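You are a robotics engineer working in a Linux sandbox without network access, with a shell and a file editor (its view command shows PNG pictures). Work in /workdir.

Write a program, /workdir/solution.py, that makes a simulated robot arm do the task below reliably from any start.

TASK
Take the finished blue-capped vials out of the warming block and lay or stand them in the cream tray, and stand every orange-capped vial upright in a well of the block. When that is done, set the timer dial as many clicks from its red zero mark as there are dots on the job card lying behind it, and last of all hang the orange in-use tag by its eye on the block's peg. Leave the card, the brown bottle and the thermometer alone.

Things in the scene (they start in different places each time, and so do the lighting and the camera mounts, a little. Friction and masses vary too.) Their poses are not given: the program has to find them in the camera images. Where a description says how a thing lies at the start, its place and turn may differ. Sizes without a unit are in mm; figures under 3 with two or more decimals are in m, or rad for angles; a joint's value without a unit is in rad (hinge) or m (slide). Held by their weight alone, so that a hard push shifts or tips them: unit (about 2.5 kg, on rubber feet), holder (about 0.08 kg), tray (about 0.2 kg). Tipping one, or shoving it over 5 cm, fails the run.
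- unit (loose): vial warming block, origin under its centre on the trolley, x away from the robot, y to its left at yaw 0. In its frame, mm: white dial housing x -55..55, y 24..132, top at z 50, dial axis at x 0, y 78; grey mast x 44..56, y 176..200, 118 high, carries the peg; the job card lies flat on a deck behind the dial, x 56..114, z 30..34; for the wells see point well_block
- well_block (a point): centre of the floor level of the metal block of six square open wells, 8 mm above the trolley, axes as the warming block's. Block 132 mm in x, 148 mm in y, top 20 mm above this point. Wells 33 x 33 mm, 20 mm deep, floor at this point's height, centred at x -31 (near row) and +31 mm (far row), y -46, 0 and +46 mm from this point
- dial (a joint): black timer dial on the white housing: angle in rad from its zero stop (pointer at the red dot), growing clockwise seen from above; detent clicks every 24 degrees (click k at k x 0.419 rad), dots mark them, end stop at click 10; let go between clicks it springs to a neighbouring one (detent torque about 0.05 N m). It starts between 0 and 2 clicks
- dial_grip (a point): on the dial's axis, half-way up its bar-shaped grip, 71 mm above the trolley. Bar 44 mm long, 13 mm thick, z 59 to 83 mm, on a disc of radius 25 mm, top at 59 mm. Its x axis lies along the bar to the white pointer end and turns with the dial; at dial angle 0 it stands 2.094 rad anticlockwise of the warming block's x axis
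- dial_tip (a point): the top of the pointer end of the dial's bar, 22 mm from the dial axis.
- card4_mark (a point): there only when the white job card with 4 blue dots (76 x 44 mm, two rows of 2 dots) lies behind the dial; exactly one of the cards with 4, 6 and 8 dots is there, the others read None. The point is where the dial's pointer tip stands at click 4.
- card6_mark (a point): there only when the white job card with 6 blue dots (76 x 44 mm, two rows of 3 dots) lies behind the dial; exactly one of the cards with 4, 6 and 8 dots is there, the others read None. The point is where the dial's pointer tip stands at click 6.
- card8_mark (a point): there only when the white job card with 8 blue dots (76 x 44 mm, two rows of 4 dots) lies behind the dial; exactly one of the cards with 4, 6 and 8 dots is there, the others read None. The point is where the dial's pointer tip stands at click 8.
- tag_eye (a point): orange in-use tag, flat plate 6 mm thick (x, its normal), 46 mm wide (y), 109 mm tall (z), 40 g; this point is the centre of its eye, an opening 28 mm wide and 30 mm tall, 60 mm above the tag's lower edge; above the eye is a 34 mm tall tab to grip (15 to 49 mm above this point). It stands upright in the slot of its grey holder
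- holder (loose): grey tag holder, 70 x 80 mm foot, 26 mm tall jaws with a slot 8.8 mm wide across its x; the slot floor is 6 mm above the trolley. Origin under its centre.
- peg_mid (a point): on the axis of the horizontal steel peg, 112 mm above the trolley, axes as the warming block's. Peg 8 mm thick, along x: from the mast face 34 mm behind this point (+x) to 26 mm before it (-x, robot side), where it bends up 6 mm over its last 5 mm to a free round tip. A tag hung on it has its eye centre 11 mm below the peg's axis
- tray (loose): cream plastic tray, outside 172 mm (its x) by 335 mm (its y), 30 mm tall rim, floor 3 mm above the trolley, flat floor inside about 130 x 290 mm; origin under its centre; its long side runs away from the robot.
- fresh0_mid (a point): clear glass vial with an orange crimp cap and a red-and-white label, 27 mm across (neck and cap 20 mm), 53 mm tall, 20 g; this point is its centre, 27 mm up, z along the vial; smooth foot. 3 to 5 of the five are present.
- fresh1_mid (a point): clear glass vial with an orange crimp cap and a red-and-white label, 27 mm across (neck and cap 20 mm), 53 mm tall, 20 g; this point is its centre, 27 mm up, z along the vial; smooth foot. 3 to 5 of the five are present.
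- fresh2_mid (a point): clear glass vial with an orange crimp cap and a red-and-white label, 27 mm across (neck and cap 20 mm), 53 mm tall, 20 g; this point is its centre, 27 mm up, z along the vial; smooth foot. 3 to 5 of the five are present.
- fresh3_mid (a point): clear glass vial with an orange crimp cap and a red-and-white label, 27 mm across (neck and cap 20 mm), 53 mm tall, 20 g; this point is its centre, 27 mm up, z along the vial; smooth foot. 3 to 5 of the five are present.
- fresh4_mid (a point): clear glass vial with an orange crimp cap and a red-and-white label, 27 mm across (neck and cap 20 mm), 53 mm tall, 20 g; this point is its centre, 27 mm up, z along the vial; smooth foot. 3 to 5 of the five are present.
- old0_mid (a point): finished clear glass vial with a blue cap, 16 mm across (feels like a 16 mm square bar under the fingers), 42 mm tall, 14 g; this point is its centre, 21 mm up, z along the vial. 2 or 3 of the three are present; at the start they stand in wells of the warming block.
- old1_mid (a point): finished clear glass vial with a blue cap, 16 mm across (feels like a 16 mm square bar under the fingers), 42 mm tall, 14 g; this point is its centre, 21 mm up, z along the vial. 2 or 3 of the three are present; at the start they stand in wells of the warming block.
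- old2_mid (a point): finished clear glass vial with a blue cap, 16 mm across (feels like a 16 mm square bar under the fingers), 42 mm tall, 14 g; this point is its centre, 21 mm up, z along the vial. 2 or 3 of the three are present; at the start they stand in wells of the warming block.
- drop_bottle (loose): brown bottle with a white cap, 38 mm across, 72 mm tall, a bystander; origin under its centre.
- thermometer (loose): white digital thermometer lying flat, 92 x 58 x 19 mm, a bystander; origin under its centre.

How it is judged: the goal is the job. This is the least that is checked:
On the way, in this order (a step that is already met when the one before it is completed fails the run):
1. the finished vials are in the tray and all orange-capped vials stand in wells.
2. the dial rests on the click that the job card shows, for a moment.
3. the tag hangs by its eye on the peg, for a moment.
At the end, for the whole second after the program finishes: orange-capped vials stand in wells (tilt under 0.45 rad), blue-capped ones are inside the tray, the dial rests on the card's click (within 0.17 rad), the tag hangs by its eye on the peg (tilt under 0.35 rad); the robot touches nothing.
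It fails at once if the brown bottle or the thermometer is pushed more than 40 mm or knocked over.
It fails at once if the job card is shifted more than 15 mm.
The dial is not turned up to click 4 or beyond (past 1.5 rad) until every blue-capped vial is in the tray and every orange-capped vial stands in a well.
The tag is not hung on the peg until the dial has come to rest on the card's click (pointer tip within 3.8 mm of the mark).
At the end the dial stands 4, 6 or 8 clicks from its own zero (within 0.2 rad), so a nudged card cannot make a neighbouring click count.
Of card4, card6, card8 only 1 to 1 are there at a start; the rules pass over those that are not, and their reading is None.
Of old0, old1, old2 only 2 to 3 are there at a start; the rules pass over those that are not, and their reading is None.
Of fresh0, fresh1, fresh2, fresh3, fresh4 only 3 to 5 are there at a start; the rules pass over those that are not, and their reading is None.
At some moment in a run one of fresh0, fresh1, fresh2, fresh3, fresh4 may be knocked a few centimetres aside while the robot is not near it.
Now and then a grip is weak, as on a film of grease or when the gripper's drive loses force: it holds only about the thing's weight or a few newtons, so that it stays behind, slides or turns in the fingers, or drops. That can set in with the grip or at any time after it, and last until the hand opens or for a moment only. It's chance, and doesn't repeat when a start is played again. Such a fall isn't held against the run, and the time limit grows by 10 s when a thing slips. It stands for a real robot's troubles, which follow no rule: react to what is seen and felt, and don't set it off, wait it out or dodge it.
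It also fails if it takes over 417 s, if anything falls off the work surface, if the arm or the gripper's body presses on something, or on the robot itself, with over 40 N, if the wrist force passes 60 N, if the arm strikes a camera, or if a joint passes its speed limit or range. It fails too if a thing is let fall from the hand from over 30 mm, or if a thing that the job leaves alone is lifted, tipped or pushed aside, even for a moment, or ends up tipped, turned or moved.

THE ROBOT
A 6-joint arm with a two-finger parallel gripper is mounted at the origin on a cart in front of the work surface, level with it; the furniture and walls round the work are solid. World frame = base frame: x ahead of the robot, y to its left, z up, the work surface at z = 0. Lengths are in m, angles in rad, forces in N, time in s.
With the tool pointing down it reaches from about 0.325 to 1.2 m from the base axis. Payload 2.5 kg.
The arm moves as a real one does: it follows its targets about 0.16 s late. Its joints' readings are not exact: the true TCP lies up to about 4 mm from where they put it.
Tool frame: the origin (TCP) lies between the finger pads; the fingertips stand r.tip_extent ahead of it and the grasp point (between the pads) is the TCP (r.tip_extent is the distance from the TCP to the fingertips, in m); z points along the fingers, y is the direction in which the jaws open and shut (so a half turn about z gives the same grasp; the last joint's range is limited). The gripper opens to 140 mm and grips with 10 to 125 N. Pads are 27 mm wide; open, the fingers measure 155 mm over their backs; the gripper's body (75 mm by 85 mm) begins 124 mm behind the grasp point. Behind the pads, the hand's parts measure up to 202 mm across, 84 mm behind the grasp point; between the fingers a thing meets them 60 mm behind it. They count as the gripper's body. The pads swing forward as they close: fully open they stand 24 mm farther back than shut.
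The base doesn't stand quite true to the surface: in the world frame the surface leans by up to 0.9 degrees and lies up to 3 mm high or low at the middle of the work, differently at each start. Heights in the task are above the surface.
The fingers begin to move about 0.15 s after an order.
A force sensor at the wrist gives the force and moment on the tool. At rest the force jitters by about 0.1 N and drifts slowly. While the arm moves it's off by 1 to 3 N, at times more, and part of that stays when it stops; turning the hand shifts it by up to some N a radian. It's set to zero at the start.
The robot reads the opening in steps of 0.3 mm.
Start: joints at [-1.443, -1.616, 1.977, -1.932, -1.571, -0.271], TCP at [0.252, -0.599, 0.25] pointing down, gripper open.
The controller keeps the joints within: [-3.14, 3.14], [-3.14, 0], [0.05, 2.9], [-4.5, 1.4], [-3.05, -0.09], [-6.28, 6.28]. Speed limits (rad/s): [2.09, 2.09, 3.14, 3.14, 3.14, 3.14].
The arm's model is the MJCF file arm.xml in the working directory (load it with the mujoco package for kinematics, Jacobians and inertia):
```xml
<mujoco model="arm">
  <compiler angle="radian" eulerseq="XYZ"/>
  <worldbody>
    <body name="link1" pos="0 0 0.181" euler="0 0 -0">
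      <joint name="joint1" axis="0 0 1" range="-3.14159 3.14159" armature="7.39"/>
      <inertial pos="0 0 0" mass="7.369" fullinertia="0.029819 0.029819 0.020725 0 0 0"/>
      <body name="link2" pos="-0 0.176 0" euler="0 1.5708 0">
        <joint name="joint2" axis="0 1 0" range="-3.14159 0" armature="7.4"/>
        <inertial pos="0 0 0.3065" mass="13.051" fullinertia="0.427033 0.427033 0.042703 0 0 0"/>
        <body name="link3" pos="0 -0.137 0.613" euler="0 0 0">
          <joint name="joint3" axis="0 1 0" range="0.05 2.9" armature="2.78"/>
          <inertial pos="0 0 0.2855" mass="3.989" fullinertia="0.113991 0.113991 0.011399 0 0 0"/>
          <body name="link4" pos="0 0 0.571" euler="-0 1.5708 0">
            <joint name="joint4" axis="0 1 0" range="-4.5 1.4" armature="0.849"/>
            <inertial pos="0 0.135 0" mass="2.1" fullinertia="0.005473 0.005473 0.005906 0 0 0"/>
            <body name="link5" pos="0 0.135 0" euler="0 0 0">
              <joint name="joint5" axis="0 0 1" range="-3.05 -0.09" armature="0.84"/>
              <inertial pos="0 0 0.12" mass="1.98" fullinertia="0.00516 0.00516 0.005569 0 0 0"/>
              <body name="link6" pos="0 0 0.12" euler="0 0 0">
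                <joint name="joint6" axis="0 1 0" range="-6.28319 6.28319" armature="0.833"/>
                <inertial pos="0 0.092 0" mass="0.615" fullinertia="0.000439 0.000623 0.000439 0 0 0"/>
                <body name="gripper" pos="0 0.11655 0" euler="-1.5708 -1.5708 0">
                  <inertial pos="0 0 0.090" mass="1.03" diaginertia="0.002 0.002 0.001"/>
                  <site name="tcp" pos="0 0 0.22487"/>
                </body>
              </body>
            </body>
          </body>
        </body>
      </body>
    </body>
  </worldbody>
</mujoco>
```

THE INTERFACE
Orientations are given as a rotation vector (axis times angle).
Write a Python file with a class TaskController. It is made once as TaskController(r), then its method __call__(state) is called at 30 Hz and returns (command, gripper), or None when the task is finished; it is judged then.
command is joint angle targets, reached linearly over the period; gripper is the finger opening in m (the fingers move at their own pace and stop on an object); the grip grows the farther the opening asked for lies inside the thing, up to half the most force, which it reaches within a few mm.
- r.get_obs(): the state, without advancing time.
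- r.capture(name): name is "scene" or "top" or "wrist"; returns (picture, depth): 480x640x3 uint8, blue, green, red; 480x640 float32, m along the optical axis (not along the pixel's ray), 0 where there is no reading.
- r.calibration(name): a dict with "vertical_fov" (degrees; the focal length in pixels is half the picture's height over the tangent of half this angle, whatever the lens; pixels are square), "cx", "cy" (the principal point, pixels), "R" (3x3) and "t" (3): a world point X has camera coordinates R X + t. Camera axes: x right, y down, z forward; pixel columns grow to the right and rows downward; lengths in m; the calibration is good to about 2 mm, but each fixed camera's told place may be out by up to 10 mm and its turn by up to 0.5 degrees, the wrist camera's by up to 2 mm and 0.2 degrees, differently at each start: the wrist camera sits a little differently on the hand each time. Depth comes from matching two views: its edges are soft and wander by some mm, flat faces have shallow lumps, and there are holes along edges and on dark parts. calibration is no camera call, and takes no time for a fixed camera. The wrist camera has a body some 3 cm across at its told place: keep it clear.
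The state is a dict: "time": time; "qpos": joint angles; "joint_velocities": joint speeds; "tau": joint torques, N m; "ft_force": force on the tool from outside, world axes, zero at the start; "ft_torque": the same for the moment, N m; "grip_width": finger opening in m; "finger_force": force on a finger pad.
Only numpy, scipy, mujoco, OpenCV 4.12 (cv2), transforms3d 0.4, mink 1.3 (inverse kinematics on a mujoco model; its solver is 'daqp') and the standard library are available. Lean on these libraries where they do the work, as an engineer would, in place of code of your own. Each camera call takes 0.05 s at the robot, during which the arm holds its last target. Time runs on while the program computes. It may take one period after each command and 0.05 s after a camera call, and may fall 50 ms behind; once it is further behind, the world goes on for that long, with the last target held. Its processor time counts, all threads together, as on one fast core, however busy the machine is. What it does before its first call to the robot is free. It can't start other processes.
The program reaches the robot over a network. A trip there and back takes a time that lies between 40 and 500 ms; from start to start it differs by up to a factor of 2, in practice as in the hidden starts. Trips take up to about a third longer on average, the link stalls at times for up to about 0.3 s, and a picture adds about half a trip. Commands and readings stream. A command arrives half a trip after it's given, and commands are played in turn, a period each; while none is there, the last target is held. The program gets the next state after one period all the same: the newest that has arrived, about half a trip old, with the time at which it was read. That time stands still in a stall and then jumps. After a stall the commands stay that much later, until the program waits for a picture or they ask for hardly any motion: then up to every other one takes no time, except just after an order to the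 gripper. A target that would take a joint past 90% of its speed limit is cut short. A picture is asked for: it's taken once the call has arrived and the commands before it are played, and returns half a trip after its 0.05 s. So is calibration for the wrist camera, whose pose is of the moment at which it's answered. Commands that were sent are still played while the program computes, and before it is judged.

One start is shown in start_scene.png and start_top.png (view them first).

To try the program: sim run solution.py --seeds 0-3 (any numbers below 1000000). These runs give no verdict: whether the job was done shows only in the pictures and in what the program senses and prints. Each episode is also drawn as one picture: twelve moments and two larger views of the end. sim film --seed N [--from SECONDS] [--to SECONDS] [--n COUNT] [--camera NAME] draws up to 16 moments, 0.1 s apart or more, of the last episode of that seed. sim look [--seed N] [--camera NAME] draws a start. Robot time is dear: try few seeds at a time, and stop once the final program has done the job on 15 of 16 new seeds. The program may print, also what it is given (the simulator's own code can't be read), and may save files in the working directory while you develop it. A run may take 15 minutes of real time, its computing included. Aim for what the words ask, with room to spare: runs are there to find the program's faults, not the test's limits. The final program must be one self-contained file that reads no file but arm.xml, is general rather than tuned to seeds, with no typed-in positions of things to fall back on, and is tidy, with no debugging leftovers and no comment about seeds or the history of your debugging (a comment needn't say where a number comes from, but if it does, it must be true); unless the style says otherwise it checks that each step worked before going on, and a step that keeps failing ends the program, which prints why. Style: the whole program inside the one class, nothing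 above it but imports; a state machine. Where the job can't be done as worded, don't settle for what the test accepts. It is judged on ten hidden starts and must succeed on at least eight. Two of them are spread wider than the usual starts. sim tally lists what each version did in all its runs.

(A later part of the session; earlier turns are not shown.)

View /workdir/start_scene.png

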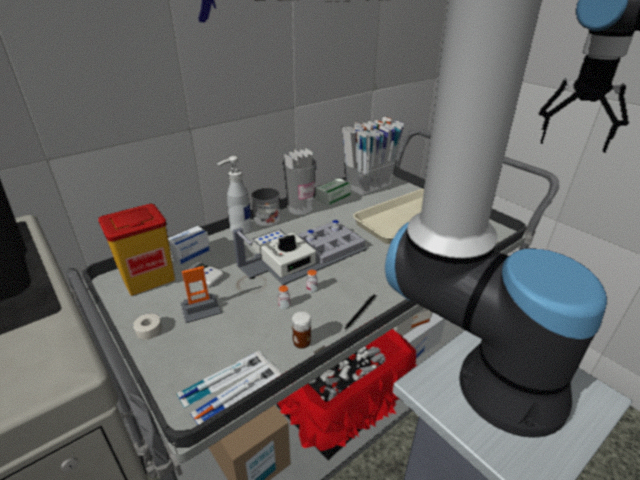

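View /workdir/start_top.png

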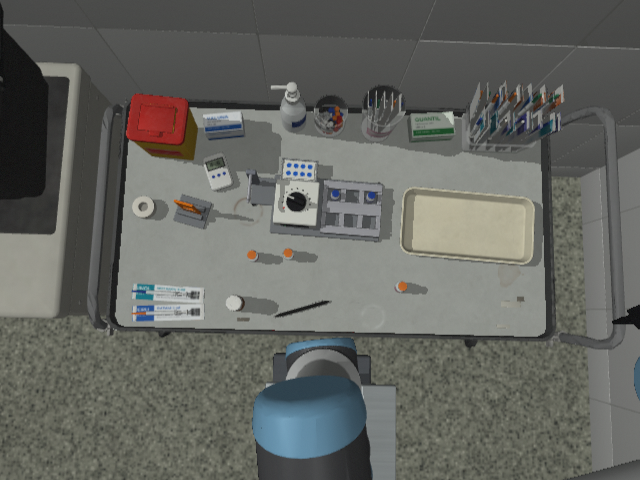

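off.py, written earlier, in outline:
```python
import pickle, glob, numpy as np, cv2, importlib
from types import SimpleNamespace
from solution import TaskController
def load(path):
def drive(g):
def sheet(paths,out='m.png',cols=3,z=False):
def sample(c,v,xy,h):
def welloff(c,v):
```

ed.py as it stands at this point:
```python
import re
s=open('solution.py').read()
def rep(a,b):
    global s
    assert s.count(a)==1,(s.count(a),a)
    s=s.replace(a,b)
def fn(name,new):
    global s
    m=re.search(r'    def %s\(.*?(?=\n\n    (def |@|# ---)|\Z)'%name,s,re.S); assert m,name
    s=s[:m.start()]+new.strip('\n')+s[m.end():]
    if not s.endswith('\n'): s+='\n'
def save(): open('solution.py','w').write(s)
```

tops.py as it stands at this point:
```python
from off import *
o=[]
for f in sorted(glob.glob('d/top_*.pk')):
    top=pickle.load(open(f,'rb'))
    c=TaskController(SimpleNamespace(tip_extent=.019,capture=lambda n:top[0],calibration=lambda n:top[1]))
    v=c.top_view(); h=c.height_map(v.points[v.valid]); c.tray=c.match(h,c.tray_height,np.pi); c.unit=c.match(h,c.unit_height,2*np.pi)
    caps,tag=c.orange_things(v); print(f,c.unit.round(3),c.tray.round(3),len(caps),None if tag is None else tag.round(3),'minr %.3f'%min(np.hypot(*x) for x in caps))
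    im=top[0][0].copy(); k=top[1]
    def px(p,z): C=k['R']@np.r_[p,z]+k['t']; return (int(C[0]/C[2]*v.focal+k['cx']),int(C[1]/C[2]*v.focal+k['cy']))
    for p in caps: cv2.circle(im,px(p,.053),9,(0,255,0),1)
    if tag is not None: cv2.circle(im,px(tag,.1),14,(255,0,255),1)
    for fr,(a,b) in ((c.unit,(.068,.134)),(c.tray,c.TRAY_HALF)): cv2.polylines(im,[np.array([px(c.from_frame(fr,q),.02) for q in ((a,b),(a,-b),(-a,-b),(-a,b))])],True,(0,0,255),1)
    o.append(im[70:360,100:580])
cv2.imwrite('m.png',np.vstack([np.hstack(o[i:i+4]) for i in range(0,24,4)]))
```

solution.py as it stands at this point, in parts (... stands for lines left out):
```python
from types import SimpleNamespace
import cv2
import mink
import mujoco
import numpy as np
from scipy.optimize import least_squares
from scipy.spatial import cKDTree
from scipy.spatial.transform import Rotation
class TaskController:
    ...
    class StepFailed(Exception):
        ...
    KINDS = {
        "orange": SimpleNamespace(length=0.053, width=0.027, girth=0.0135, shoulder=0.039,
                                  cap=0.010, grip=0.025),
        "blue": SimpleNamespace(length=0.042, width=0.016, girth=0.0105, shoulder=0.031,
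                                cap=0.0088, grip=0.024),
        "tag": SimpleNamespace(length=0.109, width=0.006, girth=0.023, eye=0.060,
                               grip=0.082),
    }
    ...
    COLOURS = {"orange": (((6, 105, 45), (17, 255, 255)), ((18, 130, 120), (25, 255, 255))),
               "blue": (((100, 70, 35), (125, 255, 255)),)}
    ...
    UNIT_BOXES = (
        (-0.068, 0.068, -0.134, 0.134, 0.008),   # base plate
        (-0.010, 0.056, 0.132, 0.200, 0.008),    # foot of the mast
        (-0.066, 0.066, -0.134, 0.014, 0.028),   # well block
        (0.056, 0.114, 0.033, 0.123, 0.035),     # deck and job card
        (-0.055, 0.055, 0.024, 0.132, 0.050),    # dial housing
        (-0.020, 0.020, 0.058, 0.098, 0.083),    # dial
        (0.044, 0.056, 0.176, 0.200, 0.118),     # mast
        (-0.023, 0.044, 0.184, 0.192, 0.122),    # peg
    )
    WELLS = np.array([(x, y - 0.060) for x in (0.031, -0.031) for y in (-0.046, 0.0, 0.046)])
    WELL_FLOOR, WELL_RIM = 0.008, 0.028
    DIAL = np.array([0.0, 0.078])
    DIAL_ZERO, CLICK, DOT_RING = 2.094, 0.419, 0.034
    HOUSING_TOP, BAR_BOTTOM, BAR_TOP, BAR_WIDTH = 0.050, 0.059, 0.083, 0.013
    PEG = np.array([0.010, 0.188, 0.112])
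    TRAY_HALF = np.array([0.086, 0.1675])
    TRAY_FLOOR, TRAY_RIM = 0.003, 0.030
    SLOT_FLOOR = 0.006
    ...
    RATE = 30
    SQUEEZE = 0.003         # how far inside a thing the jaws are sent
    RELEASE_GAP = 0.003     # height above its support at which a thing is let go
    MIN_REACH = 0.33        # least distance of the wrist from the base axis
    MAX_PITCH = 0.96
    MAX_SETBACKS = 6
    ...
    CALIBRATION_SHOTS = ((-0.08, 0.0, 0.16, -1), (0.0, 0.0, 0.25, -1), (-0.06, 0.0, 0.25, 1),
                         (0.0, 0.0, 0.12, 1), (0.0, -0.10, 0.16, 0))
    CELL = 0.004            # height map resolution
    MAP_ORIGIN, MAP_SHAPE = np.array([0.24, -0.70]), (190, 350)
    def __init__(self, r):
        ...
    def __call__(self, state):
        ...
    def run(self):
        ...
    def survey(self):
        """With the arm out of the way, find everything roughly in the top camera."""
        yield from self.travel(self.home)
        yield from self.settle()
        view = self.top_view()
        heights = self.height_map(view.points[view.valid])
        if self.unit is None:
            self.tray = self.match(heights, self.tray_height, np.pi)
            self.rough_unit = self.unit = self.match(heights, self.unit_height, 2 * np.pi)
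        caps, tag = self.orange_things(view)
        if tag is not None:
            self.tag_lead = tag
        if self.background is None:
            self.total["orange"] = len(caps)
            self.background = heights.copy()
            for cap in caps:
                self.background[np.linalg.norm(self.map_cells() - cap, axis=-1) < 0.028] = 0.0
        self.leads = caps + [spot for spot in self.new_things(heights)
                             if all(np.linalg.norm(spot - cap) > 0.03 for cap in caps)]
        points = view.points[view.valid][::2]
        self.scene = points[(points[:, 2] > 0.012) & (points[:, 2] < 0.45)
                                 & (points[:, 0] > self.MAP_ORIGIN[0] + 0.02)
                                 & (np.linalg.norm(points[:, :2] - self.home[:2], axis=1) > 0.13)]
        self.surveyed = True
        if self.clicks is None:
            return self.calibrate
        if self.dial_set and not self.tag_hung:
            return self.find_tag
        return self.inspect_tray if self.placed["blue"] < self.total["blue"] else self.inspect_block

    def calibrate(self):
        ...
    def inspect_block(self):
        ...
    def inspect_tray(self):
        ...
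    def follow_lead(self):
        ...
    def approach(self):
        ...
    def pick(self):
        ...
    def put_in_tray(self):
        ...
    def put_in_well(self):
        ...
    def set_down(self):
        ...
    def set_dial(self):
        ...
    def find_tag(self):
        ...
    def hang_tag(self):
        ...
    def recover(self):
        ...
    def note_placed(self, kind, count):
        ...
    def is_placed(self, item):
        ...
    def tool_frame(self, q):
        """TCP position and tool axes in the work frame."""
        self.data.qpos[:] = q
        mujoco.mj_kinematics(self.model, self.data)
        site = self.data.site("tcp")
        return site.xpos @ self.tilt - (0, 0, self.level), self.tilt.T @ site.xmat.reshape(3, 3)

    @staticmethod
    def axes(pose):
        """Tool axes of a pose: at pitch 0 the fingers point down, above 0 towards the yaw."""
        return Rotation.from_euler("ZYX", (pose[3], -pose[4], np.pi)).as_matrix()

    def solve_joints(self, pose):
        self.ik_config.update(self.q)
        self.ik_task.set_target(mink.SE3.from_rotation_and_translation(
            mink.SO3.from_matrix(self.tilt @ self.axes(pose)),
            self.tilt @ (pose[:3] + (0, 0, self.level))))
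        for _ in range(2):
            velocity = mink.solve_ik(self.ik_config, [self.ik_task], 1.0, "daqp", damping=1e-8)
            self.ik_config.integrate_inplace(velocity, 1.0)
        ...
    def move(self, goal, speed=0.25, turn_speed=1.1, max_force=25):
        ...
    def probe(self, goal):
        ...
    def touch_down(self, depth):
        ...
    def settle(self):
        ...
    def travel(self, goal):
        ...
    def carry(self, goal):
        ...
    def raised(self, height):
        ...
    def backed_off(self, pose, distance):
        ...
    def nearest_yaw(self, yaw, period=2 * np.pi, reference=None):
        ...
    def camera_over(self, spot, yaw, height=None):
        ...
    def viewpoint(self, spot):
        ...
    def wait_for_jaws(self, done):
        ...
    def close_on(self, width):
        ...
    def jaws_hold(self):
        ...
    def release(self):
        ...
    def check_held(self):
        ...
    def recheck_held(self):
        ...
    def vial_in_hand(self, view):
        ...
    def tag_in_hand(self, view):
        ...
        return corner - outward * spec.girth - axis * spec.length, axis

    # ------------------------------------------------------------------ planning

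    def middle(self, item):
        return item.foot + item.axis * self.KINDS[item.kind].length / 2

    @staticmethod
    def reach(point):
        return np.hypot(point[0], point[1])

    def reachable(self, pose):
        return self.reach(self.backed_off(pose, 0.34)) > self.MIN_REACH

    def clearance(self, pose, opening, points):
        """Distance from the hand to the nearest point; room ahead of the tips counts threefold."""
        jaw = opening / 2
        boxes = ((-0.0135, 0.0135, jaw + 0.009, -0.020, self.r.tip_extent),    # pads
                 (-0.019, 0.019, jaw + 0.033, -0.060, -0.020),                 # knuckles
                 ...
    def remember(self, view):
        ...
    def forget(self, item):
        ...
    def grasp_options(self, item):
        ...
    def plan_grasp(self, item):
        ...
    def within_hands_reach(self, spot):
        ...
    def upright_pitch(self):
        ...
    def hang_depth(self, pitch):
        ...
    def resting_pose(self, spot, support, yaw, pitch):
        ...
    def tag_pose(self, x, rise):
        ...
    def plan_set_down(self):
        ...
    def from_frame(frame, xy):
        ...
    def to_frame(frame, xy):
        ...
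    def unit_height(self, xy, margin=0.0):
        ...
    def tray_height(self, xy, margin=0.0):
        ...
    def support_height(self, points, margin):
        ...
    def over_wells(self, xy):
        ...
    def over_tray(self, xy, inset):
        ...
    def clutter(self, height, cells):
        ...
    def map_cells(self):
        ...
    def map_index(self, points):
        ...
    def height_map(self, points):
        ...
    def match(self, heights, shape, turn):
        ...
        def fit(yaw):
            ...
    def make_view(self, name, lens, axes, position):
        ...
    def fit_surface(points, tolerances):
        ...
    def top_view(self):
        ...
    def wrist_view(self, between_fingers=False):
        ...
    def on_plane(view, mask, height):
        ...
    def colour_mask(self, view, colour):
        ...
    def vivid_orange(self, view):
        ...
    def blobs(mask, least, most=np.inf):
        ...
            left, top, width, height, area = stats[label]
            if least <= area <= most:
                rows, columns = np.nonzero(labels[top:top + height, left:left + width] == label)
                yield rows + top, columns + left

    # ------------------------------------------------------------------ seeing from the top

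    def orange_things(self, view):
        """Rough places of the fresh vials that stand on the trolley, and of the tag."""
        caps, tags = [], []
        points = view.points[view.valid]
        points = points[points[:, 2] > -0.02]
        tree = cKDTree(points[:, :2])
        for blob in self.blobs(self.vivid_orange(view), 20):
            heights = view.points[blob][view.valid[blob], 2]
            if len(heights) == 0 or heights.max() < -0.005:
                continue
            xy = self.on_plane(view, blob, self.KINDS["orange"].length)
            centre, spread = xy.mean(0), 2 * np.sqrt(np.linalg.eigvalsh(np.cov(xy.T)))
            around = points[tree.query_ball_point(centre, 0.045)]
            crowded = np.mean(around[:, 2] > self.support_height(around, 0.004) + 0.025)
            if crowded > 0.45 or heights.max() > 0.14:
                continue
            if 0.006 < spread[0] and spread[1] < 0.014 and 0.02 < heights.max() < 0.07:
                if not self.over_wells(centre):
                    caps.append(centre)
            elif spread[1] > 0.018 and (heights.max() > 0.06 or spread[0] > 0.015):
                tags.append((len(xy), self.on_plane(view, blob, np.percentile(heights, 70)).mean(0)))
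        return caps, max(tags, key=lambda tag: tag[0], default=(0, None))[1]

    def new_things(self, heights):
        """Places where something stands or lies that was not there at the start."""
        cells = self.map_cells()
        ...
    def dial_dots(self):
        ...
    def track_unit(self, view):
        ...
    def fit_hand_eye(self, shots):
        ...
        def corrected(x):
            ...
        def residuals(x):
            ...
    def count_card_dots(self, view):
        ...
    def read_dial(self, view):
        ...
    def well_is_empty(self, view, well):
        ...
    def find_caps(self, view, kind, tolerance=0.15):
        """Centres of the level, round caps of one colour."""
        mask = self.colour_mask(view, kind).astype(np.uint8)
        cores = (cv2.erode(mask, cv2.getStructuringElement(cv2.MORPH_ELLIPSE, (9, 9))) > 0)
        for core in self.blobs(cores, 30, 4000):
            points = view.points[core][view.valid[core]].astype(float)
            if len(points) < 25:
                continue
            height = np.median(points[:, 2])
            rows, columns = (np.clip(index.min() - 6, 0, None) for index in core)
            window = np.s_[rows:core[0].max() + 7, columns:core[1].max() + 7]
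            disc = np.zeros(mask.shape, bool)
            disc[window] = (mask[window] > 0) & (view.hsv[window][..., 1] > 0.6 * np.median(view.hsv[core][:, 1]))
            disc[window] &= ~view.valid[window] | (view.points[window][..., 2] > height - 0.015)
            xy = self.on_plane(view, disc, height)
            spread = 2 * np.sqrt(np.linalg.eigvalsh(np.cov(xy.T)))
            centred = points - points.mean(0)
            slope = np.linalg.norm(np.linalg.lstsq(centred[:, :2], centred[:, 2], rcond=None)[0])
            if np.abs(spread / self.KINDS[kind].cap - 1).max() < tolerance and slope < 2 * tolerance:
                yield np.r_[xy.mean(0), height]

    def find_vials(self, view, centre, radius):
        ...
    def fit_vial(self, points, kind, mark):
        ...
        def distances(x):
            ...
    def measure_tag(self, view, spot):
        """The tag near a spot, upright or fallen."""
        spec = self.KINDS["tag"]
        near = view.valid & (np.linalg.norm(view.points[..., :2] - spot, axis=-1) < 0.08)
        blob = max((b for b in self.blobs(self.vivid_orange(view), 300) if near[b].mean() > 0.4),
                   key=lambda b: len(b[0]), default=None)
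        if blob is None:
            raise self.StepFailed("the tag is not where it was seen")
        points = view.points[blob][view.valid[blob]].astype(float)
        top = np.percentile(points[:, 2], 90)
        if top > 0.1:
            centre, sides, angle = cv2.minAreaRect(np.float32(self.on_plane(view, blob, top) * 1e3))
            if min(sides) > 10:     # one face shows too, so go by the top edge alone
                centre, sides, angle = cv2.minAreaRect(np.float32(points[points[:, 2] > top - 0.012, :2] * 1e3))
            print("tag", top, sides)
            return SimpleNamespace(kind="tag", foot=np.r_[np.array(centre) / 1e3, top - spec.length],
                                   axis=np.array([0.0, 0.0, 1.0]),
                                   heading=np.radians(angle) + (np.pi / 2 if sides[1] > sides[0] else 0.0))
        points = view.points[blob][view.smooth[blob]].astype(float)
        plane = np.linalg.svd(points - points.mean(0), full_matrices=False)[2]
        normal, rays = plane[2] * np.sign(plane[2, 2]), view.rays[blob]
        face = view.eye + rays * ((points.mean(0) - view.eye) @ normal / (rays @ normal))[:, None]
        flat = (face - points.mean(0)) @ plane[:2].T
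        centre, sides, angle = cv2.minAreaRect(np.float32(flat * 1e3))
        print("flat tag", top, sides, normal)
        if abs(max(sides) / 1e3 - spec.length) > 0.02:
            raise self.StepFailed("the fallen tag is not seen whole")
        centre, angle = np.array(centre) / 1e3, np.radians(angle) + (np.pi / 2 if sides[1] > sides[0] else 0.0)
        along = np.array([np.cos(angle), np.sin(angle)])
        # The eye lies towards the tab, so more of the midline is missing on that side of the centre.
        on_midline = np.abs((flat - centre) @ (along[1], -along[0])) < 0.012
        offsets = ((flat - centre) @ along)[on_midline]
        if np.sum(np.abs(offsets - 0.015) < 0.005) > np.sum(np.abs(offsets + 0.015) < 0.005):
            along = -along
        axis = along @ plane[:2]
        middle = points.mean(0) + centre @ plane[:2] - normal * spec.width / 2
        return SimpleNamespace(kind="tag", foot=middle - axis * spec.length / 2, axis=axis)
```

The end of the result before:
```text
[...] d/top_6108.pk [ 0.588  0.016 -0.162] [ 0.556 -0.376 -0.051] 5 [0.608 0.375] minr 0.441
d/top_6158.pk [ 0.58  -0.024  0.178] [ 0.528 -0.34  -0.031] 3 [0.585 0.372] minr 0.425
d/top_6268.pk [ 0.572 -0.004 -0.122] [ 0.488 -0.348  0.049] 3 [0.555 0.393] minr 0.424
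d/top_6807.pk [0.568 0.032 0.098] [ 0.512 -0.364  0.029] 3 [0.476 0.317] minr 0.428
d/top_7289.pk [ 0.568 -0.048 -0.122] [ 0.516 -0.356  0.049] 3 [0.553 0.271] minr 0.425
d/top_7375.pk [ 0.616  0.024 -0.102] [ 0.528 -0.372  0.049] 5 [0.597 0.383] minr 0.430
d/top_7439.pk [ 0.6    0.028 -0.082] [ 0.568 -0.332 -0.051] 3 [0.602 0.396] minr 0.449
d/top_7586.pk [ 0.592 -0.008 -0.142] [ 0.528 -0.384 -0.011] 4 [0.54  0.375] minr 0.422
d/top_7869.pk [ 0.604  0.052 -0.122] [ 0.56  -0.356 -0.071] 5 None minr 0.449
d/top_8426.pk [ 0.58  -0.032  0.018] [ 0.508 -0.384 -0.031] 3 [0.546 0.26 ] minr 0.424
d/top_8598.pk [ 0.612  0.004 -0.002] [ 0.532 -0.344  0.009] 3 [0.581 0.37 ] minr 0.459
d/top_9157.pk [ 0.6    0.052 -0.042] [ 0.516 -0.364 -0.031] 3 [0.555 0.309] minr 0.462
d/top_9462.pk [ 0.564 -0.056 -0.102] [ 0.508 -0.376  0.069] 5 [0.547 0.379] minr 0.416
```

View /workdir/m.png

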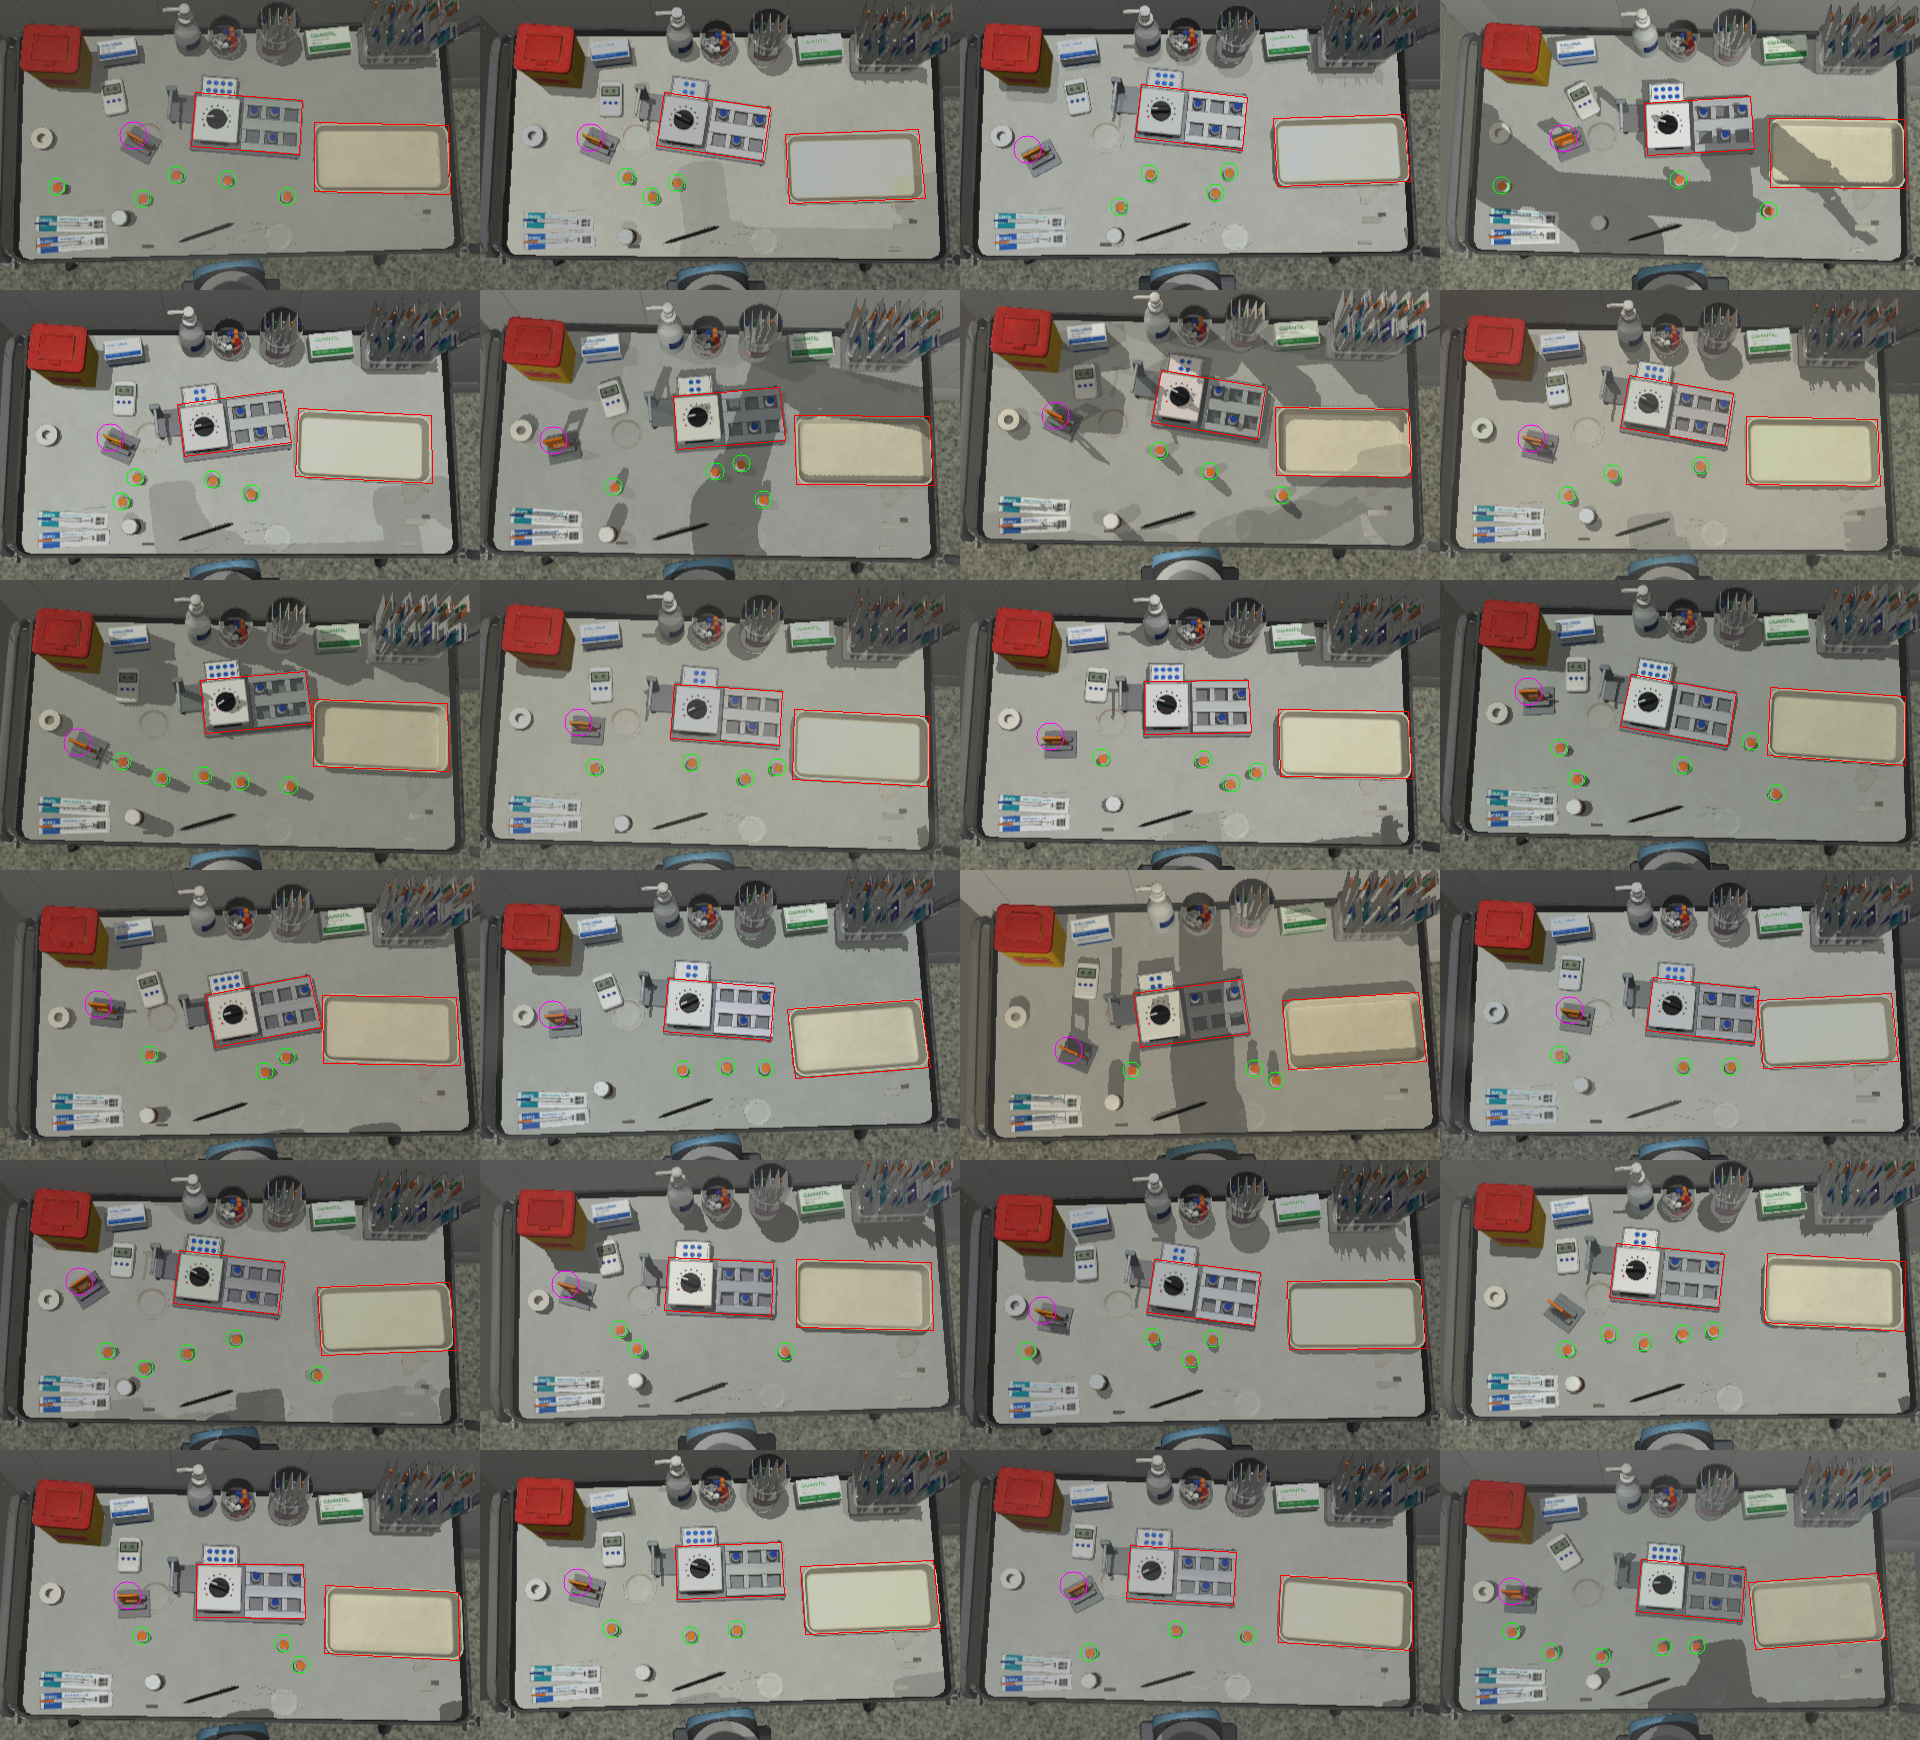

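```bash
cd /workdir; cat > t2.py <<'E'
from off import *
from scipy.spatial import cKDTree
for f in sorted(glob.glob('d/top_*.pk')):
    top=pickle.load(open(f,'rb'))
    c=TaskController(SimpleNamespace(tip_extent=.019,capture=lambda n:top[0],calibration=lambda n:top[1]))
    v=c.top_view(); T=np.median(v.hsv[::4, ::4, 2][np.abs(v.points[::4, ::4, 2]) < 0.004]); ch=v.hsv[...,2]*(v.hsv[...,1]/255.)/T
    o=[]
    for b in c.blobs(c.colour_mask(v,'orange'),15):
        xy=c.on_plane(v,b,.053); ce=xy.mean(0)
        if ce[0]>.68 or ce[0]<.25: continue
        h=v.points[b][v.valid[b],2]; sp=2e3*np.sqrt(np.linalg.eigvalsh(np.cov(xy.T)))
        o.append('%d|%.0fx%.0f|h%.0f|c%.2f'%(len(xy),*sp,h.max()*1e3 if len(h) else -1,np.median(ch[b])))
    print(f[6:10],*o)
E
python t2.py
```

```text
1479 98|7x27|h89|c0.60 59|10x11|h53|c0.82 59|10x11|h54|c0.80 66|11x11|h51|c0.92 61|10x11|h52|c0.79 58|10x11|h60|c0.85 25|2x20|h9|c0.75
2000 121|7x35|h85|c0.51 61|10x11|h55|c0.75 58|10x11|h55|c0.76 59|10x11|h54|c0.75 27|3x19|h6|c0.47
2133 197|15x30|h97|c0.36 58|10x11|h53|c0.80 58|10x11|h54|c0.79 60|11x11|h57|c0.80 60|10x11|h57|c0.80 23|2x18|h10|c0.71
2176 205|15x30|h99|c0.81 62|11x11|h48|c0.94 56|10x11|h55|c0.61 59|10x11|h51|c0.62 26|2x19|h11|c0.72
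2345 122|7x36|h90|c0.58 58|10x11|h56|c0.84 63|11x11|h55|c0.84 60|10x11|h52|c0.84 60|10x11|h54|c0.84 22|2x20|h12|c0.69
3432 230|15x33|h98|c0.67 58|10x11|h53|c0.63 63|11x11|h61|c0.92 63|10x11|h56|c0.94 62|11x11|h52|c0.95 25|2x20|h10|c0.70
4100 143|8x38|h92|c0.58 59|10x11|h51|c1.03 62|11x11|h50|c1.03 62|10x11|h53|c1.02 30|3x20|h13|c0.66
4632 94|8x27|h91|c0.58 58|10x11|h55|c0.76 61|11x11|h49|c0.75 60|10x11|h61|c0.75 28|2x19|h11|c0.59
4945 103|5x40|h78|c0.60 61|11x11|h53|c0.95 63|11x11|h54|c0.96 62|11x11|h55|c0.95 62|11x11|h54|c0.96 65|11x11|h57|c0.95 15|4x14|h45|c0.17 23|3x19|h12|c0.83
5249 141|9x32|h92|c0.44 57|10x10|h55|c0.74 62|10x11|h52|c0.74 58|10x11|h58|c0.69 60|10x11|h55|c0.74 28|3x19|h10|c0.52
5817 179|11x32|h96|c0.43 60|11x11|h48|c0.94 56|10x11|h51|c0.94 59|11x11|h57|c0.94 58|10x11|h52|c0.94 24|2x18|h11|c0.76
6108 205|14x34|h99|c0.43 64|11x11|h51|c0.91 59|10x11|h57|c0.96 63|11x11|h58|c0.93 61|10x11|h57|c0.98 66|11x11|h50|c0.91 27|2x19|h10|c0.72
6158 186|11x36|h95|c0.57 60|11x11|h51|c0.97 65|11x11|h56|c0.97 65|11x11|h51|c0.96 16|3x15|h49|c0.20 25|3x19|h5|c0.76
6268 160|10x34|h99|c0.36 60|10x11|h52|c0.95 61|10x11|h51|c0.95 59|10x11|h57|c0.97 26|3x19|h12|c0.68
6807 99|5x39|h77|c0.74 64|10x11|h59|c0.97 68|11x11|h56|c0.96 69|11x11|h57|c0.97 22|5x17|h45|c0.25 31|3x19|h11|c0.70
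7289 156|10x32|h91|c0.44 54|10x10|h51|c0.55 58|10x11|h56|c0.78 58|10x11|h53|c0.79 26|2x18|h12|c0.61
7375 222|20x29|h99|c0.45 63|11x11|h50|c0.91 63|11x11|h53|c0.91 61|11x11|h56|c0.91 60|10x11|h57|c0.91 63|11x11|h55|c0.91 33|3x20|h5|c0.57
7439 127|7x39|h89|c0.48 57|10x11|h57|c0.87 56|10x10|h59|c0.87 62|11x11|h51|c0.82 26|3x20|h11|c0.57
7586 146|8x37|h86|c0.50 62|11x11|h54|c0.83 59|10x11|h52|c0.83 61|11x11|h52|c0.83 58|10x11|h51|c0.83 30|3x18|h11|c0.55
7869 87|4x41|h48|c0.72 58|10x11|h49|c0.98 61|10x11|h53|c0.95 62|10x11|h48|c0.97 65|11x11|h50|c0.97 62|10x11|h56|c0.93 22|4x16|h41|c0.22 24|2x20|h9|c0.80
8426 191|13x31|h100|c0.50 62|10x11|h64|c0.96 62|11x11|h50|c0.97 65|11x11|h52|c0.96 26|2x19|h11|c0.78
8598 148|9x35|h90|c0.41 64|11x11|h56|c0.86 60|10x11|h53|c0.86 59|10x11|h50|c0.86 26|3x19|h12|c0.68
9157 143|13x28|h96|c0.37 59|10x11|h55|c0.79 56|10x10|h53|c0.79 56|10x10|h53|c0.79 19|2x21|h10|c0.67
9462 166|11x34|h92|c0.52 57|10x10|h55|c0.82 57|10x11|h58|c0.81 56|10x11|h58|c0.81 62|11x11|h55|c0.81 60|11x11|h53|c0.81 28|3x19|h12|c0.57
```

```bash
cd /workdir; python - <<'E'
import ed,re
from ed import rep,fn,save
ed.s=re.sub(r'    def vivid_orange.*?trolley\)\n\n','',ed.s,flags=re.S)
fn('orange_things','''
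    def orange_things(self, view):
        """Rough places of the fresh vials that stand on the trolley, and of the tag."""
        caps, tags = [], []
        points = view.points[view.valid & (view.points[..., 2] > -0.02)]
        for blob in self.blobs(self.colour_mask(view, "orange"), 30):
            top = view.points[blob][view.valid[blob], 2].max(initial=-1.0)
            xy = self.on_plane(view, blob, self.KINDS["orange"].length)
            centre, (narrow, wide) = xy.mean(0), self.semi_axes(xy)
            around = points[np.linalg.norm(points[:, :2] - centre, axis=1) < 0.04]
            if not 0 < top < 0.14 or len(around) == 0:
                continue
            if np.mean(around[:, 2] > self.support_height(around, 0.004) + 0.025) > 0.5:
                continue    # part of the clutter, like a pill in a jar
            if narrow > 0.0075 and wide < 0.014 and 0.025 < top < 0.075 and not self.over_wells(centre):
                caps.append(centre)
            elif len(xy) > 55 and wide > 0.022:
                height = top if narrow > 0.018 and top < 0.06 else 0.075
                tags.append((len(xy), self.on_plane(view, blob, height).mean(0)))
        return caps, max(tags, key=lambda tag: tag[0], default=(0, None))[1]
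''')
rep("spread = 2 * np.sqrt(np.linalg.eigvalsh(np.cov(xy.T)))","spread = self.semi_axes(xy)")
rep('''    @staticmethod
    def blobs(''','''    @staticmethod
    def semi_axes(xy):
        """Short and long semi-axis of the ellipse that a patch of points fills."""
        return 2 * np.sqrt(np.abs(np.linalg.eigvalsh(np.cov(xy.T))))

    @staticmethod
    def blobs(''')
rep('''        blob = max((b for b in self.blobs(self.vivid_orange(view), 300) if near[b].mean() > 0.4),
                   key=lambda b: len(b[0]), default=None)
''','''        chroma = np.ptp(view.image, axis=-1) / np.median(view.hsv[..., 2])    # the brown bottle's is low
        blob = max((b for b in self.blobs(self.colour_mask(view, "orange"), 300)
                    if near[b].mean() > 0.4 and np.percentile(chroma[b], 80) > 0.42),
                   key=lambda b: len(b[0]), default=None)
''')
save()
E
python tops.py | awk '{print $(NF-5),$(NF-4),$(NF-3),$(NF-2)}' | tr '\n' ';'
cat > tagonly.py <<'E'

Dev3 = TaskController
class TaskController(Dev3):
    def __init__(s, r):
        Dev3.__init__(s, r)
        def inspect_block():
            if s.tag_hung: print('HUNG'); return None
            s.dial_set = True
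            return s.find_tag
            yield
        s.inspect_block = inspect_block
E
(cat solution.py devtail.py topple.py tagonly.py; echo "TOPPLE={'hang_tag':((-0.09,0.27),0,0.4)}") > dev2.py; sim run dev2.py --seeds 6
```

```text
-0.051] 5 [0.543 0.235];0.049] 3 [0.536 0.302];4 [0.515 0.37 ];0.009] 3 [0.544 0.302];-0.051] 4 [0.545 0.312];0.009] 4 [0.531 0.368];0.009] 3 [0.573 0.354];-0.011] 3 [0.528 0.324];-0.011] 5 [0.483 0.377];4 [0.544 0.32 ];0.009] 4 [0.511 0.346];-0.051] 5 [0.608 0.374];-0.031] 3 [0.585 0.371];0.049] 3 [0.551 0.386];0.029] 3 [0.475 0.315];0.049] 3 [0.551 0.269];0.049] 5 [0.597 0.383];-0.051] 3 [0.599 0.391];-0.011] 4 [0.536 0.369];-0.071] 5 [0.519 0.308];3 [0.545 0.26 ];0.009] 3 [0.577 0.365];-0.031] 3 [0.55 0.303];0.069] 5 [0.547 0.376];seed 6: ran (100.16 s, 0.99 s of it while the program computed)
  peaks (forces smoothed over 0.04 s; joint_speed as a share of its limit): {'wrist_N': 35.62, 'joint_speed': 0.66}
  printed:
    0 survey 8786 unit [ 0.616   0.012  -0.1016] tray [ 0.56  -0.36  -0.011] leads [[0.465, -0.0], [0.426, 0.363], [0.374, -0.25]] tag [0.53271465 0.331374  ] None {'orange': 3, 'blue': 0} {'orange': 0, 'blue': 0}
    cal [ -1.3   0.7 -18.2   2.6   0.2  -2.4   1.7   6.4   9.1  14.9] 0.32
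    0 calibrate 8786 unit [ 0.6145  0.0179 -0.0909] tray [ 0.558 -0.354 -0.011] leads [[0.464, 0.005], [0.424, 0.369], [0.372, -0.244]] tag [0.53118742 0.33724589] 4 {'orange': 3, 'blue': 0} {'orange': 0, 'blue': 0}
    tag 0.11497413218021393 (45.34323501586914, 6.104457855224609)
    22 grasp tag [0.532 0.337 0.107 1.385 0.   ] room 12.0
    inhand [-2.4  0.   0.2] [ 0.02  0.   -1.  ]
    34 toppled hang_tag
    34 recover
    35 survey 8786 unit [ 0.6145  0.0179 -0.0909] tray [ 0.558 -0.354 -0.011] leads [[0.464, 0.005], [0.439, 0.43], [0.372, -0.244]] tag [0.55811459 0.22676554] 4 {'orange': 3, 'blue': 0} {'orange': 0, 'blue': 0}
    flat tag 0.006892740726470947 (45.779029846191406, 108.09970092773438) [0.00608226 0.00262773 0.99997805]
    45 grasp tag [ 0.564  0.215  0.025 -1.37   0.3  ] room 7.7
    54 set_down
    flat tag 0.0068997591733932495 (45.66233825683594, 108.15982818603516) [0.00655104 0.00141344 0.99997754]
    66 grasp tag [ 0.469  0.157  0.025 -1.371 -0.785] room 4.8
    tag 0.15069957375526427 (47.900997161865234, 5.908514976501465)
    HUNG
seed 6 drawn, picture: /workdir/pics/film_32_6.png
1 run
```

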